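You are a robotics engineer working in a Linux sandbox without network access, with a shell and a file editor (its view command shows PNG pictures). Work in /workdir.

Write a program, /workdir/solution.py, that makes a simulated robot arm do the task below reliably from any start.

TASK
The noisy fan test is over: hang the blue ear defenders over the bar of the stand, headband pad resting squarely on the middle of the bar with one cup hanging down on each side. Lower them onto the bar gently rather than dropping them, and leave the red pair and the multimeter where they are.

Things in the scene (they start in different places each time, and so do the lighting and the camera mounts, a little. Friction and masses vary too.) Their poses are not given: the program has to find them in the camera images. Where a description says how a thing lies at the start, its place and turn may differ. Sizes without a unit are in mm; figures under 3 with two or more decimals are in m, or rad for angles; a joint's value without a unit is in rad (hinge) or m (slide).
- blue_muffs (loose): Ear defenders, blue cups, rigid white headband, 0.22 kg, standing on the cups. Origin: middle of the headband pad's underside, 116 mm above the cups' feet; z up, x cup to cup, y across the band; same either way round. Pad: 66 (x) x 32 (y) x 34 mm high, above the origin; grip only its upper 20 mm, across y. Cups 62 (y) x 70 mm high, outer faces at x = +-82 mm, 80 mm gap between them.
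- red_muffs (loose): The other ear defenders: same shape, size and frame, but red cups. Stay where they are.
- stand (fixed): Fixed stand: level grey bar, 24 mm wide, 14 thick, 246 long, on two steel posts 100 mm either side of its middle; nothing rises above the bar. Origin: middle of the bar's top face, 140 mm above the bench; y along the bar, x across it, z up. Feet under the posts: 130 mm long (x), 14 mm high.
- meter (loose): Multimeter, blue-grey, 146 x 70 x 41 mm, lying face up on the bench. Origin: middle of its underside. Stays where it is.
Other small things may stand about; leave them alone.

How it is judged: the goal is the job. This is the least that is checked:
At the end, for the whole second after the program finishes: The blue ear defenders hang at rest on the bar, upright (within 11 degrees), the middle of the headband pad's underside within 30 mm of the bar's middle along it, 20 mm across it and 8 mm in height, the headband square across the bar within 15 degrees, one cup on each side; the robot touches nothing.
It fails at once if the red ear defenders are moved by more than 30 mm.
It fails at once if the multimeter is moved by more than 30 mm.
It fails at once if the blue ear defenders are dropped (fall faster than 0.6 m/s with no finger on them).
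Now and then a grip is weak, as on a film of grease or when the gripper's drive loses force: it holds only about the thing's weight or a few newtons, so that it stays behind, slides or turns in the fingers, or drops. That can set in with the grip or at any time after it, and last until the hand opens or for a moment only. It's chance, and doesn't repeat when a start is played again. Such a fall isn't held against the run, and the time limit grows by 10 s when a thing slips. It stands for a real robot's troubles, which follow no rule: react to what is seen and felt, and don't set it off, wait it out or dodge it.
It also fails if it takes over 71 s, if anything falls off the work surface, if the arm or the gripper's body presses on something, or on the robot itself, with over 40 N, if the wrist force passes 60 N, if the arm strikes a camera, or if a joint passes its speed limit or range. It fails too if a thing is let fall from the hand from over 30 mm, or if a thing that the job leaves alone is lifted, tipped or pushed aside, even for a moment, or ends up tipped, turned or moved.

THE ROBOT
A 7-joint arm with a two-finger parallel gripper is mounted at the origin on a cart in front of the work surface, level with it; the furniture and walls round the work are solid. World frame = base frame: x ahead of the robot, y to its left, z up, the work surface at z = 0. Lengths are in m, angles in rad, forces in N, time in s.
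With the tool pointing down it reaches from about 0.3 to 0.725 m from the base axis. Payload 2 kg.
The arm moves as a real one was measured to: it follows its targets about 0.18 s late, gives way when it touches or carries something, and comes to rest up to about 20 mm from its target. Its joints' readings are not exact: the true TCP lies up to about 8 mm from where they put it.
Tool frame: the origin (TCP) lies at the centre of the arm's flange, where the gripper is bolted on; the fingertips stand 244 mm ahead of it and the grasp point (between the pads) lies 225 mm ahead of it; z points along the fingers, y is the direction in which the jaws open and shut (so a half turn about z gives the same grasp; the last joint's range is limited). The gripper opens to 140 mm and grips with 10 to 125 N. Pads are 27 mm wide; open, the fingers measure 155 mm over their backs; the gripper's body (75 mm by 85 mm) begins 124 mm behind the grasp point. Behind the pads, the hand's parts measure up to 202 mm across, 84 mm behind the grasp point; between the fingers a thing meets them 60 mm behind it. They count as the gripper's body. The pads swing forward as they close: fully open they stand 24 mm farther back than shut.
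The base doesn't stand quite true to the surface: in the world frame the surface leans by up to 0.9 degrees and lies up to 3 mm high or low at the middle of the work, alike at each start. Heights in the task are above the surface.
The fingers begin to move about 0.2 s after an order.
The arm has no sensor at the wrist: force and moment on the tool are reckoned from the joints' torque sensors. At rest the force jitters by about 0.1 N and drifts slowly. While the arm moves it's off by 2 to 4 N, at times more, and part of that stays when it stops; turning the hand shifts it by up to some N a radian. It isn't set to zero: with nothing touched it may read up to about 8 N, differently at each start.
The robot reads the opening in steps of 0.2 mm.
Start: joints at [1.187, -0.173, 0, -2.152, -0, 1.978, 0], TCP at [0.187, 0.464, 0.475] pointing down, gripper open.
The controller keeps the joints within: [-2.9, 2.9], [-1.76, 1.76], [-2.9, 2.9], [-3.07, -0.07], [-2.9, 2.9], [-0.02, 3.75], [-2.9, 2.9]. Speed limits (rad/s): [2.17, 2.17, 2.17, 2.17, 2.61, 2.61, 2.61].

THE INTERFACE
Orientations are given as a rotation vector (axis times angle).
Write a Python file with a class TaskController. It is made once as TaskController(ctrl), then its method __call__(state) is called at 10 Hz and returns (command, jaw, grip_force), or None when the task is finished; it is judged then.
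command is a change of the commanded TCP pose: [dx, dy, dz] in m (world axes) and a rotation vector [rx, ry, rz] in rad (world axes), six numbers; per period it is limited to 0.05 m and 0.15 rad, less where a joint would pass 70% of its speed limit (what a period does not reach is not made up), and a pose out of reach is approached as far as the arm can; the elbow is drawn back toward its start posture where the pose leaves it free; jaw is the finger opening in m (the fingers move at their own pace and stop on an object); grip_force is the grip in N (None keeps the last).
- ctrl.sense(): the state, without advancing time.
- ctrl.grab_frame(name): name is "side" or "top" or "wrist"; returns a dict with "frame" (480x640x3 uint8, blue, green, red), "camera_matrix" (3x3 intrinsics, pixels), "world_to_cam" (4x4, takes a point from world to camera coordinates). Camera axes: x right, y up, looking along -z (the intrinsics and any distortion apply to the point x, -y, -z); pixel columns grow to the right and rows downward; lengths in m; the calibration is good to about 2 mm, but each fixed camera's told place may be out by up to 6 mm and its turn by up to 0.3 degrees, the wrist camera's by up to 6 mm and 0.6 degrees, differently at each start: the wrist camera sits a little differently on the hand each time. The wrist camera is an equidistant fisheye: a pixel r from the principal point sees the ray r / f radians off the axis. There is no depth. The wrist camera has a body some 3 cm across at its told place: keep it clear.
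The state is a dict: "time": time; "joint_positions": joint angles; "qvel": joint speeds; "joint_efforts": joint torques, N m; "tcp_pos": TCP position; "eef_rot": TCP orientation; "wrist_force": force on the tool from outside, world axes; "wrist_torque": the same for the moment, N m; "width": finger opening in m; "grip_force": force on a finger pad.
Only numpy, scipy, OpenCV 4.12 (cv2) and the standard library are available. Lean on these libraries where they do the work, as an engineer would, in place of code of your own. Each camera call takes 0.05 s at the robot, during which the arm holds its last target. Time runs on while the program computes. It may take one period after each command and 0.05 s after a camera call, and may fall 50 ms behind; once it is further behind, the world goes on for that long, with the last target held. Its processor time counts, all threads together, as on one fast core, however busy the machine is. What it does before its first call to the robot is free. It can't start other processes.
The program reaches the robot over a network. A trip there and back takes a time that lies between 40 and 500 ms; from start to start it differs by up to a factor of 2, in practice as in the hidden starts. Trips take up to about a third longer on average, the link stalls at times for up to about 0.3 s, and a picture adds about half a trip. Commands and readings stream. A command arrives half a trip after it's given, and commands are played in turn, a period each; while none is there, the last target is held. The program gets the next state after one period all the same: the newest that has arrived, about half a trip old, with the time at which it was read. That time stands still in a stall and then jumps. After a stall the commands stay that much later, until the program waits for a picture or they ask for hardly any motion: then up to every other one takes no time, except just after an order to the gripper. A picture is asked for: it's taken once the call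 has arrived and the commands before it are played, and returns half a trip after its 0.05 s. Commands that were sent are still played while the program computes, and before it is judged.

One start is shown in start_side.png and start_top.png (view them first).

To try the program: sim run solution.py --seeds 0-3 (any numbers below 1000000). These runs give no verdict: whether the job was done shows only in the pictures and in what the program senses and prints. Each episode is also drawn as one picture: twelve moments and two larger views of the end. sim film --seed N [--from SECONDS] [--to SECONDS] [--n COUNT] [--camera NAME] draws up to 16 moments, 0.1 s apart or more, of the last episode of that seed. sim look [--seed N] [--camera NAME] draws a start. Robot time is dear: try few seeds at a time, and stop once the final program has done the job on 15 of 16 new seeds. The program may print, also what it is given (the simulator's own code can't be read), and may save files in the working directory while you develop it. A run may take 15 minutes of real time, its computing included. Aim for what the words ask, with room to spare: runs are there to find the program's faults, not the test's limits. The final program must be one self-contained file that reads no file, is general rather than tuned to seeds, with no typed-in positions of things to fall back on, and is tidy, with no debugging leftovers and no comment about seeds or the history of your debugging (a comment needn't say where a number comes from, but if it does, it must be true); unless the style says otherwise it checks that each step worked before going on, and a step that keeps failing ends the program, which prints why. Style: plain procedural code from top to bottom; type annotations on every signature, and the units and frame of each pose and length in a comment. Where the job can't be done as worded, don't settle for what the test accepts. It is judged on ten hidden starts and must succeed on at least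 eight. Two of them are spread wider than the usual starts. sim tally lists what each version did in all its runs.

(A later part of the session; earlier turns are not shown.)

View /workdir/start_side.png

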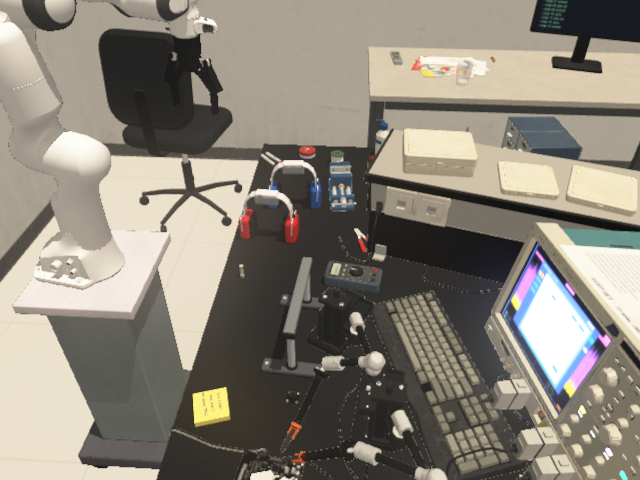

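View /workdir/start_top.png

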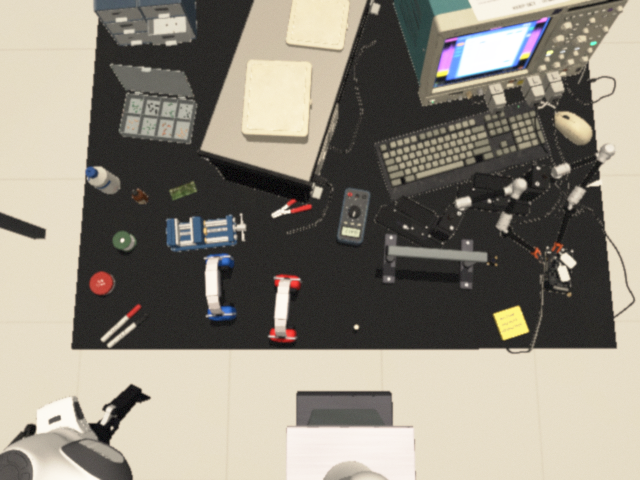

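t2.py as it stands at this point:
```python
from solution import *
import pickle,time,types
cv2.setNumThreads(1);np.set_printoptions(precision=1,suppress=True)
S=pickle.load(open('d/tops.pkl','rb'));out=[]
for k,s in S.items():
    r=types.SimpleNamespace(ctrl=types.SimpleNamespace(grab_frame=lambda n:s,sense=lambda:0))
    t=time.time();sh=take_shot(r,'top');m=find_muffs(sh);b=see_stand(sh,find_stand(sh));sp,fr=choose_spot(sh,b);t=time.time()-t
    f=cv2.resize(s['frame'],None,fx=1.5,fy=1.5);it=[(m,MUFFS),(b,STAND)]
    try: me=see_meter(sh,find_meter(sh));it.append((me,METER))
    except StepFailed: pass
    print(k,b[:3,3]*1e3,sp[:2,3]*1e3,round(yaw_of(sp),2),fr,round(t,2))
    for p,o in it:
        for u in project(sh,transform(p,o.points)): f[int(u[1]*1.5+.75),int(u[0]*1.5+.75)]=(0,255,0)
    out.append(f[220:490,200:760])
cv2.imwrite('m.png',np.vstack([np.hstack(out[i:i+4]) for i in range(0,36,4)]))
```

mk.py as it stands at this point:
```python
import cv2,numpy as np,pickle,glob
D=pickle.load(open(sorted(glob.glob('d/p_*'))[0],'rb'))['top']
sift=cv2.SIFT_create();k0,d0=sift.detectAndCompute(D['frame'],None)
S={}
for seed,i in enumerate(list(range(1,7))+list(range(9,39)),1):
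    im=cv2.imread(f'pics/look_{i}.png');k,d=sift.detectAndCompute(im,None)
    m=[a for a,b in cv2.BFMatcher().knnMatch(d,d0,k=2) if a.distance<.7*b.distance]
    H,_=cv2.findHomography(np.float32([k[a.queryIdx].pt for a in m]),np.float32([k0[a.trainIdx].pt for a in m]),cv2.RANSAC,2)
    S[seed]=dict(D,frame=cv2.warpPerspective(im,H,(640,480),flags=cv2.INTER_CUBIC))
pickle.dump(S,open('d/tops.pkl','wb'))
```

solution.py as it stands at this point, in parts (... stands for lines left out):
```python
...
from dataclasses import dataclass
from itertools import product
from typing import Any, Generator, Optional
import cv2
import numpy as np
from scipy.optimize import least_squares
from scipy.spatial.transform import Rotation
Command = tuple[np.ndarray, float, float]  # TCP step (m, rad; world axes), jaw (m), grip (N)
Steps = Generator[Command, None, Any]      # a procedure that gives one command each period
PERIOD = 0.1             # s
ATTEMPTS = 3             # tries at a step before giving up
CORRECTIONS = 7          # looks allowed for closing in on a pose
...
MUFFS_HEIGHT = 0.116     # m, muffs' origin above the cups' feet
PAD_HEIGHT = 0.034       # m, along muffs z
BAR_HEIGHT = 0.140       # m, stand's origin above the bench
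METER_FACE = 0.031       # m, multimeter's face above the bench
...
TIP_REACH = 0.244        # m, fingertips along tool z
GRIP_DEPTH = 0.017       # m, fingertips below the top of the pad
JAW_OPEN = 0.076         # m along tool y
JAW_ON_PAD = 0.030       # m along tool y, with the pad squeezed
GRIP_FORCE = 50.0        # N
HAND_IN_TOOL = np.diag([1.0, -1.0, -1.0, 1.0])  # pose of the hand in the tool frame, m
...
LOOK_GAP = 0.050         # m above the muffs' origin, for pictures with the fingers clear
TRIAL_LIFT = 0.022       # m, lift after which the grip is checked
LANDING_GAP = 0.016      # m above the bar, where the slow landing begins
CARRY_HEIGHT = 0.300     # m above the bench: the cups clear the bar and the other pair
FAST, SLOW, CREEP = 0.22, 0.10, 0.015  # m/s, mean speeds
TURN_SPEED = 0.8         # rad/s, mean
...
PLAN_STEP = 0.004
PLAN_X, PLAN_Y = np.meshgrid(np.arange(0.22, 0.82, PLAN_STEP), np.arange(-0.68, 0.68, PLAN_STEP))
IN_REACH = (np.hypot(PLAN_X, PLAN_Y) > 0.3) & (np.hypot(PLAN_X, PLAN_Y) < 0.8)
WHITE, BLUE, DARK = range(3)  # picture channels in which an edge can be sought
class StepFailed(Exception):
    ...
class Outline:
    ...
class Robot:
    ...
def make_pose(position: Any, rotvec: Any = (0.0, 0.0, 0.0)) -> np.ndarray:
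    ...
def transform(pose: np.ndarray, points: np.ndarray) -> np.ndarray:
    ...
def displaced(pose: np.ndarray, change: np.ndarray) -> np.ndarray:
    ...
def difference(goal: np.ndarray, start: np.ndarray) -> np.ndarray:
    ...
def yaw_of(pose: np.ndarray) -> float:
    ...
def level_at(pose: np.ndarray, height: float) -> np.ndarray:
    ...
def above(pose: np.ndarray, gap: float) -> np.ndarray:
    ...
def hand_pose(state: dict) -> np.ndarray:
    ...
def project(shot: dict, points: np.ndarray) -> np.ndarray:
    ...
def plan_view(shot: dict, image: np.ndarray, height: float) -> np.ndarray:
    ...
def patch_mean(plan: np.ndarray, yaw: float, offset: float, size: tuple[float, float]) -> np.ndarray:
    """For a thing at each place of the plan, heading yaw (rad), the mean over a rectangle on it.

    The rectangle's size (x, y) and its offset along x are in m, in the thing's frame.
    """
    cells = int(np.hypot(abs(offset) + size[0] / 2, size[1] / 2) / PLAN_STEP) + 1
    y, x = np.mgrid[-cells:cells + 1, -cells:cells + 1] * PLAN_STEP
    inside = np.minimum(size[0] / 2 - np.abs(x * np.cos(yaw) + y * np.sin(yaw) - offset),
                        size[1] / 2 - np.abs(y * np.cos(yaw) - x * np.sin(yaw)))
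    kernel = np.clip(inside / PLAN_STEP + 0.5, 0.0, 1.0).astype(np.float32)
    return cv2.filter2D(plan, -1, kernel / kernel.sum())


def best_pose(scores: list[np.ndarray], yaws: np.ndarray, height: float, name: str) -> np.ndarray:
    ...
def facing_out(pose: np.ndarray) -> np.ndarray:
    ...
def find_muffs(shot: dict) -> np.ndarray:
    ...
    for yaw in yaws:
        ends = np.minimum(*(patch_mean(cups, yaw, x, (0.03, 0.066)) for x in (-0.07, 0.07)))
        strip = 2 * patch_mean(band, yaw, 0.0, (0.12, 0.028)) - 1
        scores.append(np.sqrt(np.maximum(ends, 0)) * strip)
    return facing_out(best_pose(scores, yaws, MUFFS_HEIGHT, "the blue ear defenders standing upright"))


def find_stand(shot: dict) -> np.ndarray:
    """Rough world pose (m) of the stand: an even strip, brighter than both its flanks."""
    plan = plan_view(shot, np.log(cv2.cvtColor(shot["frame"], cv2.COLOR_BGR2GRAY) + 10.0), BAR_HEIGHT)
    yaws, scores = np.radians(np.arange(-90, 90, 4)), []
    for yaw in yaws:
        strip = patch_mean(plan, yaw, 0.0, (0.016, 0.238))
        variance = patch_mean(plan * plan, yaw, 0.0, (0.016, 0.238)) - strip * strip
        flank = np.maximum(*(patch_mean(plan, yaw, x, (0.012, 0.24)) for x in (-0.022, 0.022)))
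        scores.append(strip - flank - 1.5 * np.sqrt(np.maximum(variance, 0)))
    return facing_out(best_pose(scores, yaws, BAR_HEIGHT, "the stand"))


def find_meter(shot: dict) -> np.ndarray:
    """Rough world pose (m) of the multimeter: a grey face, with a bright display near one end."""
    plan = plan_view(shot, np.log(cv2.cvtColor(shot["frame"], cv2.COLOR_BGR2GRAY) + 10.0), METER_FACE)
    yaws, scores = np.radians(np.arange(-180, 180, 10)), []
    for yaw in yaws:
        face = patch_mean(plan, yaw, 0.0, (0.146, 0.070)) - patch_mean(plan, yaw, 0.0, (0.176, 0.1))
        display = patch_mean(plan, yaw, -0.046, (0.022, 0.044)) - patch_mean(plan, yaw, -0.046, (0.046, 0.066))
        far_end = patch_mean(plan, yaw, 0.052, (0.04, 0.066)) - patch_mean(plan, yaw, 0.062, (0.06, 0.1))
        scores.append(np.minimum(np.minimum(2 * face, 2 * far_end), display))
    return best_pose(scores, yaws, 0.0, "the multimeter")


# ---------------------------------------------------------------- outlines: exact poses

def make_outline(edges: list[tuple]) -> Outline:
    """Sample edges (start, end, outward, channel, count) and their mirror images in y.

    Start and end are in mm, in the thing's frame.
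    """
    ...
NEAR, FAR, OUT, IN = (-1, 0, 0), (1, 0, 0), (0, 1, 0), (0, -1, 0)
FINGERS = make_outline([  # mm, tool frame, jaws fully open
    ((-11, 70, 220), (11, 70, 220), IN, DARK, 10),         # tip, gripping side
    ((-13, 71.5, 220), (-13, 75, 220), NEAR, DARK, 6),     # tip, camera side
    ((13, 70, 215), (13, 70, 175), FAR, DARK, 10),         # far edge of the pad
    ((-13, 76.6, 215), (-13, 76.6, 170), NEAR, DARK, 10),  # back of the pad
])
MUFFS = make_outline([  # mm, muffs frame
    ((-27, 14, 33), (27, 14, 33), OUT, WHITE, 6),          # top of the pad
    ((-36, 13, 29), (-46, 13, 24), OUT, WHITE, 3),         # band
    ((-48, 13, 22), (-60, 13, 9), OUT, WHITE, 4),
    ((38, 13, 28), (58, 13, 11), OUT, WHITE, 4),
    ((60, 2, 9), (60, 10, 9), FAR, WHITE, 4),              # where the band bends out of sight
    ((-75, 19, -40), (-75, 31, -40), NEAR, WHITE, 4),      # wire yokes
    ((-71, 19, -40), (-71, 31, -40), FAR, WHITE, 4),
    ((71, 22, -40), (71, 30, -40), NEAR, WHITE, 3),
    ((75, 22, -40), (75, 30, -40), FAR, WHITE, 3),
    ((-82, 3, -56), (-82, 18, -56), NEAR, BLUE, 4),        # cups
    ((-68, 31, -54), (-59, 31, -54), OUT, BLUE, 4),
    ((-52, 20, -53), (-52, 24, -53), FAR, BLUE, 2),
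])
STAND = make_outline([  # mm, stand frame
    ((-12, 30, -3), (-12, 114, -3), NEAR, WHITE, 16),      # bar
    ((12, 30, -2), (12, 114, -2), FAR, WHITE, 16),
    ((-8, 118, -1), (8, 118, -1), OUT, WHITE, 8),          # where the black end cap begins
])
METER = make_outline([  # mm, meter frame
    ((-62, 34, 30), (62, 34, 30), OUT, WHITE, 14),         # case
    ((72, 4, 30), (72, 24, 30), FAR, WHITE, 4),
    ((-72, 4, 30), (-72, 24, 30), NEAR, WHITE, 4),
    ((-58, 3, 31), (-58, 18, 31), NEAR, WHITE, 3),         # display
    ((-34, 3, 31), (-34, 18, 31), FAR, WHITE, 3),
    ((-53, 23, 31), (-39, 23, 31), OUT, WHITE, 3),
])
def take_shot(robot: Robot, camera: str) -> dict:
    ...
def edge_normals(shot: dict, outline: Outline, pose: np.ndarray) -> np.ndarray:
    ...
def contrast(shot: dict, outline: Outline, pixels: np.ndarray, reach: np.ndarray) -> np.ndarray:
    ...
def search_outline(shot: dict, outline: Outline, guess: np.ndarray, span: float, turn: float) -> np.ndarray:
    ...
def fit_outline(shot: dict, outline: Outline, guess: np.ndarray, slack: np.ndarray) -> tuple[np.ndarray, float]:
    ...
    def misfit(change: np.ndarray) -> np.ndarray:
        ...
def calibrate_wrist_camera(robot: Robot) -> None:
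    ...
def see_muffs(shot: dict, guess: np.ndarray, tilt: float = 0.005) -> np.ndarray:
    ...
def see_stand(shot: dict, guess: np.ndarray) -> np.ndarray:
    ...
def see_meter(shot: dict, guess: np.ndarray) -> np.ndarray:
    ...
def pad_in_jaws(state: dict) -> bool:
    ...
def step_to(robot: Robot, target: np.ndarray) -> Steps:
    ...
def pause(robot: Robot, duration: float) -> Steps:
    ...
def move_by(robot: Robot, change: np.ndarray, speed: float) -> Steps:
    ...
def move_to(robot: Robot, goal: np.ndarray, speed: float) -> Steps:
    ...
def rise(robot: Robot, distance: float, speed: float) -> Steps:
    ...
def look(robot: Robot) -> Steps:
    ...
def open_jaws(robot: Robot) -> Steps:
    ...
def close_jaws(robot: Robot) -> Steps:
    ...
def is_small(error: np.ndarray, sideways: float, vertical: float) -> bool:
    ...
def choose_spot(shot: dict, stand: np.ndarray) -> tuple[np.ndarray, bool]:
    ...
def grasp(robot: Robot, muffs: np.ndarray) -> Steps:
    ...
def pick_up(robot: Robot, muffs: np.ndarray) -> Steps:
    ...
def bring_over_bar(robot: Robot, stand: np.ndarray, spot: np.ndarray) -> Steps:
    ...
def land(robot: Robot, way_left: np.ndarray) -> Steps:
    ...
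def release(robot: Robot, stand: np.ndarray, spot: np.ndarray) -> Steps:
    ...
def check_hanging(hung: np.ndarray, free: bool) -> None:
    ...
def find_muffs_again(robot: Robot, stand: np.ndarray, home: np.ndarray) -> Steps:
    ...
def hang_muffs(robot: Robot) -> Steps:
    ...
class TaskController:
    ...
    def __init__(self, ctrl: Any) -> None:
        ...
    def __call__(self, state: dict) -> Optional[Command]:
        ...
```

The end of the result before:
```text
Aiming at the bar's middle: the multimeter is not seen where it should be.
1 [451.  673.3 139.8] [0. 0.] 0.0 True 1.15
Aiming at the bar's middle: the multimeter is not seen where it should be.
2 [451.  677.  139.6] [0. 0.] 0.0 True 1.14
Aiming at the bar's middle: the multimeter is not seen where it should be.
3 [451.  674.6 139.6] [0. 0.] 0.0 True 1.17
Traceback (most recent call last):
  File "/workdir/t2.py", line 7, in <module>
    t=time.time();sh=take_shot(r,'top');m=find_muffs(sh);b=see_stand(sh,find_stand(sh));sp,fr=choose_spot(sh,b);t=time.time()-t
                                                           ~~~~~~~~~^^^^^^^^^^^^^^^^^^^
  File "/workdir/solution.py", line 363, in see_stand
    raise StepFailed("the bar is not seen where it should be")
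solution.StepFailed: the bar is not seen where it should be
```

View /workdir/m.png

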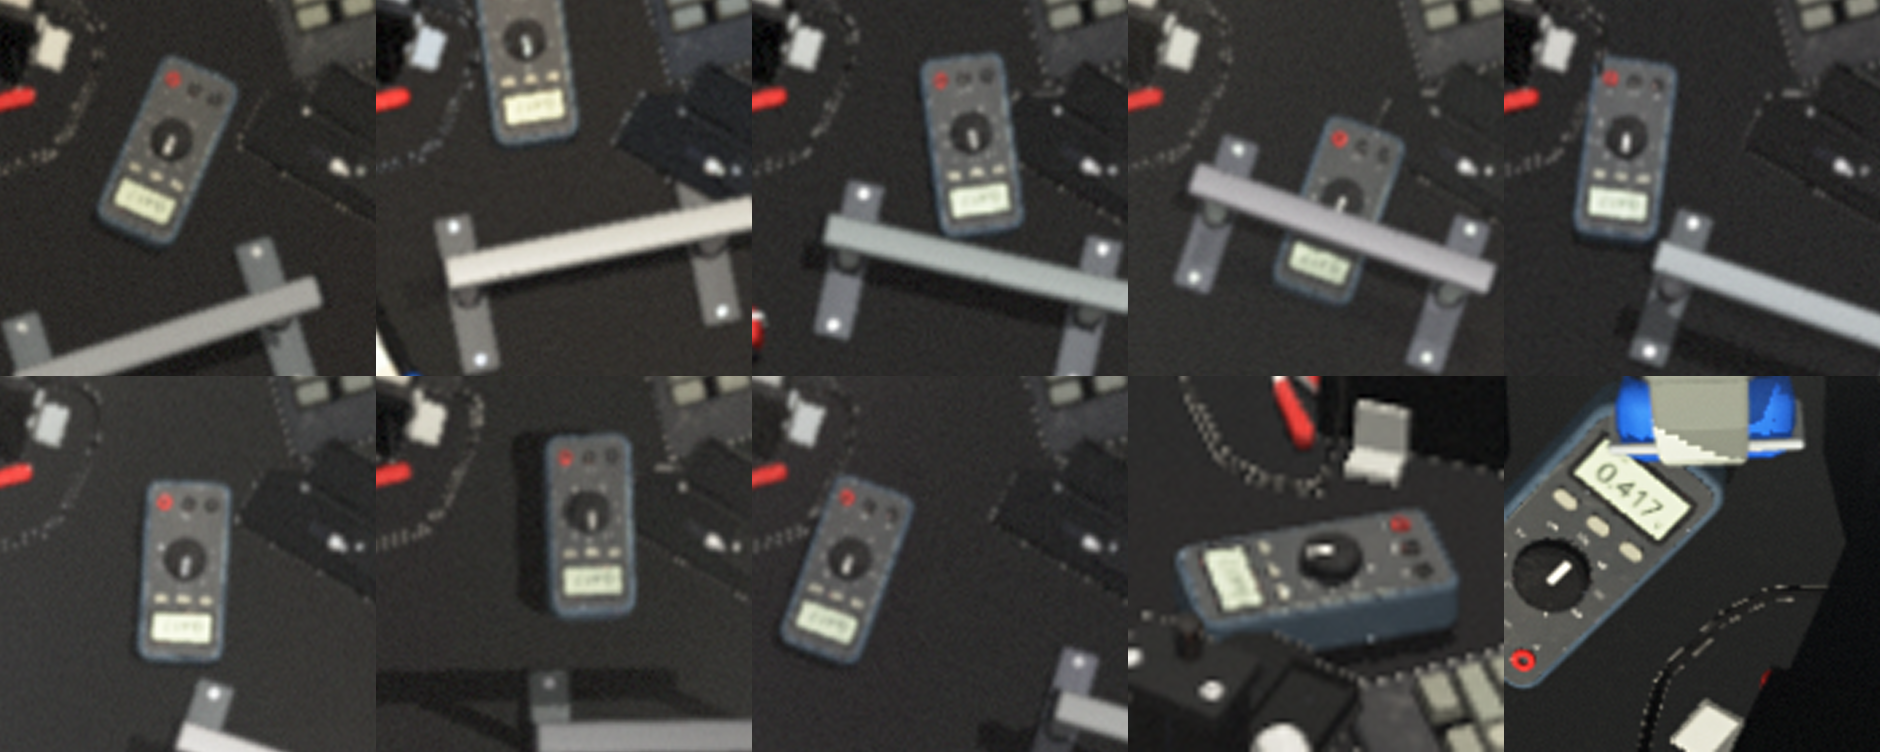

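```bash
cd /workdir; sed -i 's|kernel / kernel.sum())|kernel / kernel.sum(), borderType=cv2.BORDER_REPLICATE)|' solution.py
cat > t3.py <<'E'
import solution as so,pickle,numpy as np
S=pickle.load(open('d/tops.pkl','rb'));bp=so.best_pose
def b(sc,y,h,n):
    m=np.where(so.IN_REACH,sc,-9).max(0);o=''
    for _ in range(2):
        i=np.unravel_index(m.argmax(),m.shape);x,yy=so.PLAN_X[i],so.PLAN_Y[i];o+=f' {m[i]:.2f}@{x:.2f},{yy:5.2f}'
        m[np.hypot(so.PLAN_X-x,so.PLAN_Y-yy)<.07]=-9
    print(o,end=' |');return np.eye(4)
so.best_pose=b
for k,s in S.items(): print(f'{k:2}',end='');so.find_muffs(s);so.find_stand(s);so.find_meter(s);print()
E
python3 t3.py
```

```text
 1 0.44@0.52, 0.33 0.00@0.62, 0.38 | 0.72@0.50, 0.00 0.31@0.29,-0.62 | 0.52@0.53, 0.33 0.48@0.52, 0.19 |
 2 0.51@0.47, 0.34 0.05@0.62, 0.37 | 0.69@0.48,-0.09 0.32@0.34,-0.62 | 0.45@0.46, 0.16 0.43@0.50, 0.36 |
 3 0.51@0.49, 0.32 0.07@0.63, 0.36 | 0.85@0.50,-0.13 0.31@0.37,-0.62 | 0.48@0.51, 0.36 0.46@0.50, 0.14 |
 4 0.58@0.48, 0.36 0.07@0.63, 0.36 | 0.72@0.46,-0.22 0.45@0.44,-0.29 | 0.47@0.51, 0.36 0.45@0.47, 0.20 |
 5 0.58@0.52, 0.10 0.08@0.63, 0.36 | 0.76@0.45,-0.20 0.28@0.29,-0.62 | 0.46@0.45, 0.38 0.45@0.52, 0.12 |
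 6 0.57@0.50, 0.08 0.03@0.63, 0.36 | 0.67@0.43,-0.19 0.22@0.30, 0.42 | 0.43@0.66, 0.02 0.42@0.48, 0.39 |
 7 0.54@0.48, 0.35 0.07@0.63, 0.36 | 0.70@0.49,-0.10 0.30@0.29,-0.62 | 0.50@0.50, 0.39 0.47@0.46, 0.19 |
 8 0.50@0.51, 0.14 0.09@0.63, 0.36 | 0.86@0.57,-0.04 0.30@0.22, 0.58 | 0.47@0.44, 0.36 0.44@0.54, 0.16 |
 9 0.46@0.52, 0.20 0.03@0.63, 0.36 | 0.85@0.50,-0.11 0.36@0.34,-0.62 | 0.49@0.47, 0.38 0.49@0.52, 0.22 |
10 0.53@0.47, 0.35 0.03@0.63, 0.36 | 0.75@0.57,-0.20 0.31@0.29,-0.62 | 0.42@0.64, 0.02 0.41@0.49, 0.38 |
11 0.57@0.46, 0.13 0.04@0.63, 0.36 | 0.65@0.56,-0.16 0.38@0.29,-0.62 | 0.50@0.46, 0.11 0.50@0.47, 0.35 |
12 0.56@0.55, 0.26 0.06@0.63, 0.36 | 0.60@0.55,-0.04 0.29@0.29,-0.62 | 0.47@0.57, 0.26 0.46@0.43, 0.16 |
13 0.55@0.52, 0.20 0.05@0.63, 0.36 | 0.57@0.58,-0.04 0.39@0.35,-0.61 | 0.45@0.61,-0.04 0.41@0.51, 0.23 |
14 0.56@0.48, 0.11 0.04@0.62, 0.38 | 0.80@0.46,-0.19 0.41@0.33,-0.62 | 0.49@0.49, 0.10 0.46@0.51, 0.36 |
15 0.60@0.53, 0.22 0.05@0.62, 0.37 | 0.78@0.45,-0.12 0.36@0.36,-0.61 | 0.42@0.62,-0.02 0.38@0.51, 0.39 |
16 0.51@0.47, 0.39 0.07@0.63, 0.36 | 0.81@0.53,-0.12 0.30@0.35,-0.62 | 0.49@0.48, 0.43 0.46@0.51, 0.12 |
17 0.44@0.52, 0.12 0.02@0.63, 0.36 | 0.69@0.53,-0.19 0.32@0.34,-0.62 | 0.43@0.52, 0.13 0.42@0.62, 0.00 |
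18 0.55@0.51, 0.18 0.03@0.63, 0.36 | 0.70@0.56,-0.15 0.36@0.32,-0.62 | 0.49@0.43, 0.35 0.48@0.51, 0.20 |
19 0.50@0.44, 0.28 0.03@0.63, 0.36 | 0.68@0.50,-0.09 0.30@0.29,-0.62 | 0.41@0.55, 0.15 0.40@0.45, 0.47 |
20 0.57@0.50, 0.16 0.05@0.62, 0.38 | 0.48@0.48,-0.11 0.26@0.30, 0.57 | 0.50@0.48, 0.37 0.47@0.53, 0.17 |
21 0.45@0.46, 0.26 0.04@0.63, 0.36 | 0.69@0.47,-0.22 0.31@0.29,-0.62 | 0.43@0.63, 0.06 0.39@0.45, 0.26 |
22 0.58@0.49, 0.18 0.08@0.63, 0.36 | 0.71@0.42,-0.26 0.28@0.29,-0.62 | 0.47@0.46, 0.37 0.45@0.49, 0.21 |
23 0.42@0.42, 0.38 0.02@0.63, 0.36 | 0.77@0.57,-0.14 0.31@0.29,-0.62 | 0.56@0.42, 0.42 0.48@0.45, 0.23 |
24 0.44@0.46, 0.36 0.03@0.63, 0.36 | 0.68@0.48,-0.21 0.36@0.36,-0.62 | 0.47@0.49, 0.37 0.46@0.48, 0.19 |
25 0.37@0.46, 0.36 0.01@0.63, 0.36 | 0.74@0.50,-0.17 0.20@0.29,-0.62 | 0.43@0.48, 0.40 0.42@0.62, 0.01 |
26 0.52@0.40, 0.22 0.06@0.63, 0.36 | 0.60@0.45,-0.28 0.25@0.22, 0.61 | 0.49@0.49,-0.26 0.44@0.46, 0.40 |
27 0.53@0.47, 0.29 0.05@0.63, 0.36 | 0.76@0.45,-0.08 0.31@0.29,-0.62 | 0.50@0.49, 0.29 0.48@0.47, 0.13 |
28 0.48@0.50, 0.38 0.06@0.63, 0.36 | 0.81@0.52,-0.10 0.31@0.29,-0.62 | 0.53@0.52, 0.42 0.49@0.44, 0.17 |
29 0.48@0.44, 0.39 0.03@0.63, 0.36 | 0.70@0.46,-0.04 0.33@0.29,-0.62 | 0.49@0.47, 0.42 0.47@0.43, 0.17 |
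30 0.47@0.44, 0.11 0.04@0.63, 0.36 | 0.72@0.45,-0.21 0.30@0.29,-0.62 | 0.42@0.46, 0.34 0.42@0.68,-0.02 |
31 0.53@0.45, 0.23 0.06@0.63, 0.36 | 0.81@0.53,-0.15 0.31@0.29,-0.62 | 0.52@0.47, 0.23 0.49@0.50, 0.09 |
32 0.61@0.43, 0.16 0.07@0.62, 0.37 | 0.71@0.50,-0.06 0.28@0.29,-0.62 | 0.44@0.49, 0.38 0.41@0.46, 0.18 |
33 0.53@0.52, 0.42 0.07@0.62, 0.37 | 0.66@0.52,-0.06 0.43@0.35,-0.61 | 0.47@0.44, 0.19 0.47@0.53, 0.47 |
34 0.57@0.51, 0.06 0.06@0.63, 0.36 | 0.67@0.46,-0.22 0.23@0.28,-0.62 | 0.43@0.70,-0.02 0.39@0.50, 0.08 |
35 0.50@0.46, 0.15 0.04@0.62, 0.37 | 0.66@0.49,-0.15 0.27@0.29,-0.62 | 0.42@0.65,-0.04 0.38@0.45, 0.14 |
36 0.47@0.46, 0.43 0.04@0.63, 0.36 | 0.66@0.46,-0.08 0.26@0.29,-0.62 | 0.48@0.48, 0.47 0.43@0.64,-0.01 |
```

```bash
cd /workdir; head -9 ed1.py | head -8 > edlib.py; cat > ed2.py <<'E'
exec(open('edlib.py').read())
between("def find_stand","\n\n# ----",'''def find_stand(shot: dict) -> np.ndarray:
    """Rough world pose (m) of the stand: an even strip, brighter than its flanks, over two feet."""
    grey = np.log(cv2.cvtColor(shot["frame"], cv2.COLOR_BGR2GRAY) + 10.0)
    high, low = plan_view(shot, grey, BAR_HEIGHT), plan_view(shot, grey, 0.014)
    yaws, scores = np.radians(np.arange(-90, 90, 4)), []
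    for yaw in yaws:
        strip = patch_mean(high, yaw, 0.0, (0.016, 0.23))
        variance = patch_mean(high * high, yaw, 0.0, (0.016, 0.23)) - strip * strip
        flank = np.maximum(*(patch_mean(high, yaw, x, (0.012, 0.23)) for x in (-0.022, 0.022)))
        feet = np.minimum(*(patch_mean(low, yaw + np.pi / 2, y, (0.024, 0.125))
                            - patch_mean(low, yaw + np.pi / 2, y, (0.06, 0.125)) for y in (-0.1, 0.1)))
        scores.append((strip - flank - 1.5 * np.sqrt(np.maximum(variance, 0))) * np.clip(0.3 + 5 * feet, 0, 1))
    return facing_out(best_pose(scores, yaws, BAR_HEIGHT, "the stand"))


def find_meter(shot: dict) -> np.ndarray:
    """Rough world pose (m) of the multimeter: a grey face, with a pale green display near one end."""
    blue, green, red = cv2.split(shot["frame"].astype(np.float32))
    face = plan_view(shot, (green > 70) & (green < 160) & (np.abs(blue - red) < 35), METER_FACE)
    display = plan_view(shot, (green > 160) & (2 * green - blue - red > 18), METER_FACE)
    yaws, scores = np.radians(np.arange(-180, 180, 10)), []
    for yaw in yaws:
        lit = patch_mean(display, yaw, -0.046, (0.022, 0.044)) - patch_mean(display, yaw, -0.046, (0.05, 0.08))
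        scores.append(lit * patch_mean(face, yaw, 0.022, (0.1, 0.068)))
    return best_pose(scores, yaws, 0.0, "the multimeter")
''')
open('solution.py','w').write(s)
E
python3 ed2.py; python3 t3.py; python3 t2.py
```

View /workdir/m.png

```text
 1 0.44@0.52, 0.33 0.00@0.62, 0.38 | 0.86@0.50, 0.00 0.09@0.33,-0.59 | 0.47@0.66,-0.00 0.11@0.50, 0.14 |
 2 0.51@0.47, 0.34 0.05@0.62, 0.37 | 0.83@0.48,-0.09 0.09@0.32,-0.62 | 0.46@0.71,-0.03 0.07@0.62,-0.04 |
 3 0.51@0.49, 0.32 0.07@0.63, 0.36 | 1.01@0.50,-0.13 0.10@0.30, 0.56 | 0.49@0.68, 0.01 0.15@0.59, 0.00 |
 4 0.58@0.48, 0.36 0.07@0.63, 0.36 | 0.88@0.46,-0.22 0.14@0.44,-0.30 | 0.51@0.66, 0.02 0.12@0.42,-0.34 |
 5 0.58@0.52, 0.10 0.08@0.63, 0.36 | 0.93@0.45,-0.20 0.09@0.30, 0.56 | 0.53@0.72, 0.00 0.11@0.40,-0.33 |
 6 0.57@0.50, 0.08 0.03@0.63, 0.36 | 0.84@0.43,-0.19 0.08@0.30, 0.42 | 0.48@0.66, 0.02 0.12@0.42,-0.30 |
 7 0.54@0.48, 0.35 0.07@0.63, 0.36 | 0.87@0.49,-0.10 0.10@0.30, 0.56 | 0.51@0.66, 0.01 0.22@0.57,-0.01 |
 8 0.50@0.51, 0.14 0.09@0.63, 0.36 | 1.04@0.57,-0.04 0.12@0.30, 0.44 | 0.53@0.74, 0.01 0.09@0.65,-0.00 |
 9 0.46@0.52, 0.20 0.03@0.63, 0.36 | 1.05@0.50,-0.11 0.11@0.30,-0.62 | 0.50@0.64, 0.00 0.16@0.55,-0.01 |
10 0.53@0.47, 0.35 0.03@0.63, 0.36 | 0.93@0.57,-0.20 0.09@0.29,-0.62 | 0.48@0.64, 0.02 0.11@0.78,-0.14 |
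11 0.57@0.46, 0.13 0.04@0.63, 0.36 | 0.78@0.56,-0.16 0.13@0.30, 0.43 | 0.46@0.65, 0.02 0.09@0.58, 0.00 |
12 0.56@0.55, 0.26 0.06@0.63, 0.36 | 0.76@0.55,-0.04 0.09@0.34,-0.60 | 0.51@0.66,-0.04 0.12@0.59,-0.09 |
13 0.55@0.52, 0.20 0.05@0.63, 0.36 | 0.69@0.58,-0.04 0.11@0.34,-0.61 | 0.40@0.61,-0.04 0.10@0.58, 0.03 |
14 0.56@0.48, 0.11 0.04@0.62, 0.38 | 0.97@0.46,-0.19 0.12@0.33,-0.62 | 0.49@0.66, 0.03 0.09@0.44,-0.33 |
15 0.60@0.53, 0.22 0.05@0.62, 0.37 | 0.92@0.45,-0.12 0.12@0.42,-0.62 | 0.48@0.62,-0.02 0.18@0.53,-0.02 |
16 0.51@0.47, 0.39 0.07@0.63, 0.36 | 1.00@0.53,-0.12 0.09@0.33,-0.62 | 0.53@0.67, 0.05 0.10@0.60, 0.02 |
17 0.44@0.52, 0.12 0.02@0.63, 0.36 | 0.87@0.53,-0.19 0.09@0.33,-0.62 | 0.48@0.63, 0.00 0.07@0.28, 0.11 |
18 0.55@0.51, 0.18 0.03@0.63, 0.36 | 0.87@0.56,-0.15 0.15@0.30, 0.43 | 0.49@0.61, 0.04 0.09@0.56,-0.01 |
19 0.50@0.44, 0.28 0.03@0.63, 0.36 | 0.84@0.50,-0.09 0.09@0.29,-0.62 | 0.49@0.55, 0.15 0.06@0.47, 0.12 |
20 0.57@0.50, 0.16 0.05@0.62, 0.38 | 0.60@0.48,-0.11 0.12@0.30, 0.44 | 0.50@0.66,-0.04 0.25@0.38,-0.46 |
21 0.45@0.46, 0.26 0.04@0.63, 0.36 | 0.85@0.47,-0.21 0.09@0.30,-0.62 | 0.48@0.63, 0.06 0.10@0.42,-0.34 |
22 0.58@0.49, 0.18 0.08@0.63, 0.36 | 0.91@0.42,-0.26 0.10@0.30, 0.56 | 0.51@0.63, 0.01 0.12@0.40,-0.37 |
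23 0.42@0.42, 0.38 0.02@0.63, 0.36 | 0.90@0.57,-0.14 0.10@0.30, 0.56 | 0.47@0.73, 0.00 0.18@0.65,-0.02 |
24 0.44@0.46, 0.36 0.03@0.63, 0.36 | 0.80@0.48,-0.21 0.10@0.43,-0.62 | 0.21@0.61,-0.01 0.10@0.46,-0.34 |
25 0.37@0.46, 0.36 0.01@0.63, 0.36 | 0.90@0.50,-0.17 0.06@0.29,-0.62 | 0.42@0.62, 0.02 0.10@0.55,-0.03 |
26 0.52@0.40, 0.22 0.06@0.63, 0.36 | 0.75@0.45,-0.28 0.08@0.30,-0.62 | 0.49@0.63, 0.00 0.14@0.46,-0.22 |
27 0.53@0.47, 0.29 0.05@0.63, 0.36 | 0.93@0.45,-0.08 0.09@0.29,-0.62 | 0.51@0.65, 0.02 0.14@0.56, 0.02 |
28 0.48@0.50, 0.38 0.06@0.63, 0.36 | 0.96@0.52,-0.10 0.10@0.34,-0.60 | 0.48@0.66, 0.03 0.13@0.58, 0.01 |
29 0.48@0.44, 0.39 0.03@0.63, 0.36 | 0.87@0.45,-0.04 0.10@0.33,-0.62 | 0.46@0.64,-0.03 0.11@0.78,-0.14 |
30 0.47@0.44, 0.11 0.04@0.63, 0.36 | 0.87@0.45,-0.21 0.10@0.30, 0.43 | 0.46@0.68,-0.02 0.09@0.42,-0.34 |
31 0.53@0.45, 0.23 0.06@0.63, 0.36 | 1.01@0.53,-0.15 0.09@0.30, 0.42 | 0.51@0.66, 0.02 0.08@0.60, 0.00 |
32 0.61@0.43, 0.16 0.07@0.62, 0.37 | 0.87@0.50,-0.06 0.09@0.30, 0.44 | 0.32@0.69,-0.01 0.08@0.60,-0.00 |
33 0.53@0.52, 0.42 0.07@0.62, 0.37 | 0.83@0.52,-0.06 0.17@0.42,-0.62 | 0.50@0.70, 0.02 0.17@0.62, 0.01 |
34 0.57@0.51, 0.06 0.06@0.63, 0.36 | 0.84@0.46,-0.22 0.06@0.30,-0.62 | 0.54@0.70,-0.02 0.29@0.37,-0.50 |
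35 0.50@0.46, 0.15 0.04@0.62, 0.37 | 0.80@0.49,-0.15 0.08@0.29,-0.62 | 0.48@0.65,-0.04 0.16@0.56,-0.04 |
36 0.47@0.46, 0.43 0.04@0.63, 0.36 | 0.80@0.46,-0.08 0.08@0.30, 0.56 | 0.50@0.64,-0.01 0.17@0.55, 0.02 |
1 [500.2  -1.2 121.5] [-2. 16.] 0.05 True 1.46
2 [478.1 -93.4 116.4] [0. 0.] 0.0 True 1.46
3 [ 502.2 -134.8  111.2] [0. 0.] 0.0 True 1.47
4 [ 467.7 -223.3  109.9] [0. 0.] 0.0 True 1.44
5 [ 452.1 -205.4  108.9] [0. 0.] 0.0 True 1.37
6 [ 435.1 -194.6  103.1] [0. 0.] 0.0 True 1.34
7 [ 490.8 -107.7  118.6] [0. 0.] 0.0 True 1.34
8 [572.8 -44.4 117.6] [0. 0.] 0.0 True 1.32
9 [ 497.1 -111.   112.8] [0. 0.] 0.0 True 1.33
10 [ 577.8 -202.9  110.6] [0. 0.] 0.0 True 1.31
11 [ 568.1 -166.7  117.6] [0. 0.] 0.0 True 1.31
12 [557.6 -46.3 113.9] [0. 0.] 0.0 False 1.33
13 [583.2 -36.1 118.1] [0. 0.] 0.0 False 1.33
14 [ 465.4 -194.   115.6] [0. 0.] 0.0 True 1.32
15 [ 448.1 -122.4  120. ] [0. 0.] 0.0 True 1.32
16 [ 536.1 -122.8  108.2] [0. 0.] 0.0 True 1.28
17 [ 537.  -196.6  110.8] [0. 0.] 0.0 True 1.25
18 [ 560.  -153.5  116.1] [0. 0.] 0.0 True 1.25
19 [506.3 -95.4 106.3] [0. 0.] 0.0 True 1.24
20 [ 483.7 -115.2  117.3] [0. 0.] 0.0 True 1.29
21 [ 475.8 -219.2  108.4] [0. 0.] 0.0 True 1.31
22 [ 427.6 -269.3  103.4] [0. 0.] 0.0 True 1.31
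23 [ 573.6 -140.   120.1] [0. 0.] 0.0 True 1.29
24 [ 485.4 -217.1  103.7] [0. 0.] 0.0 True 1.32
25 [ 502.7 -175.5  118.3] [0. 0.] 0.0 True 1.41
26 [ 448.9 -292.8  106.9] [0. 0.] 0.0 True 1.36
27 [450.9 -81.  115.6] [0. 0.] 0.0 True 1.38
28 [ 525.9 -101.9  115.7] [0. 0.] 0.0 True 1.34
29 [455.4 -42.3 118.9] [0. 0.] 0.0 True 1.37
30 [ 450.5 -214.4  113.6] [0. 0.] 0.0 True 1.39
31 [ 536.3 -153.4  110.2] [0. 0.] 0.0 True 1.38
32 [501.  -59.6 117. ] [0. 0.] 0.0 True 1.38
33 [518.5 -64.5 117.1] [0. 0.] 0.0 True 1.33
34 [ 457.8 -229.7  104.7] [0. 0.] 0.0 True 1.34
35 [ 494.  -154.5  110.4] [0. 0.] 0.0 True 1.35
36 [464.3 -80.5 118.8] [0. 0.] 0.0 True 1.26
```

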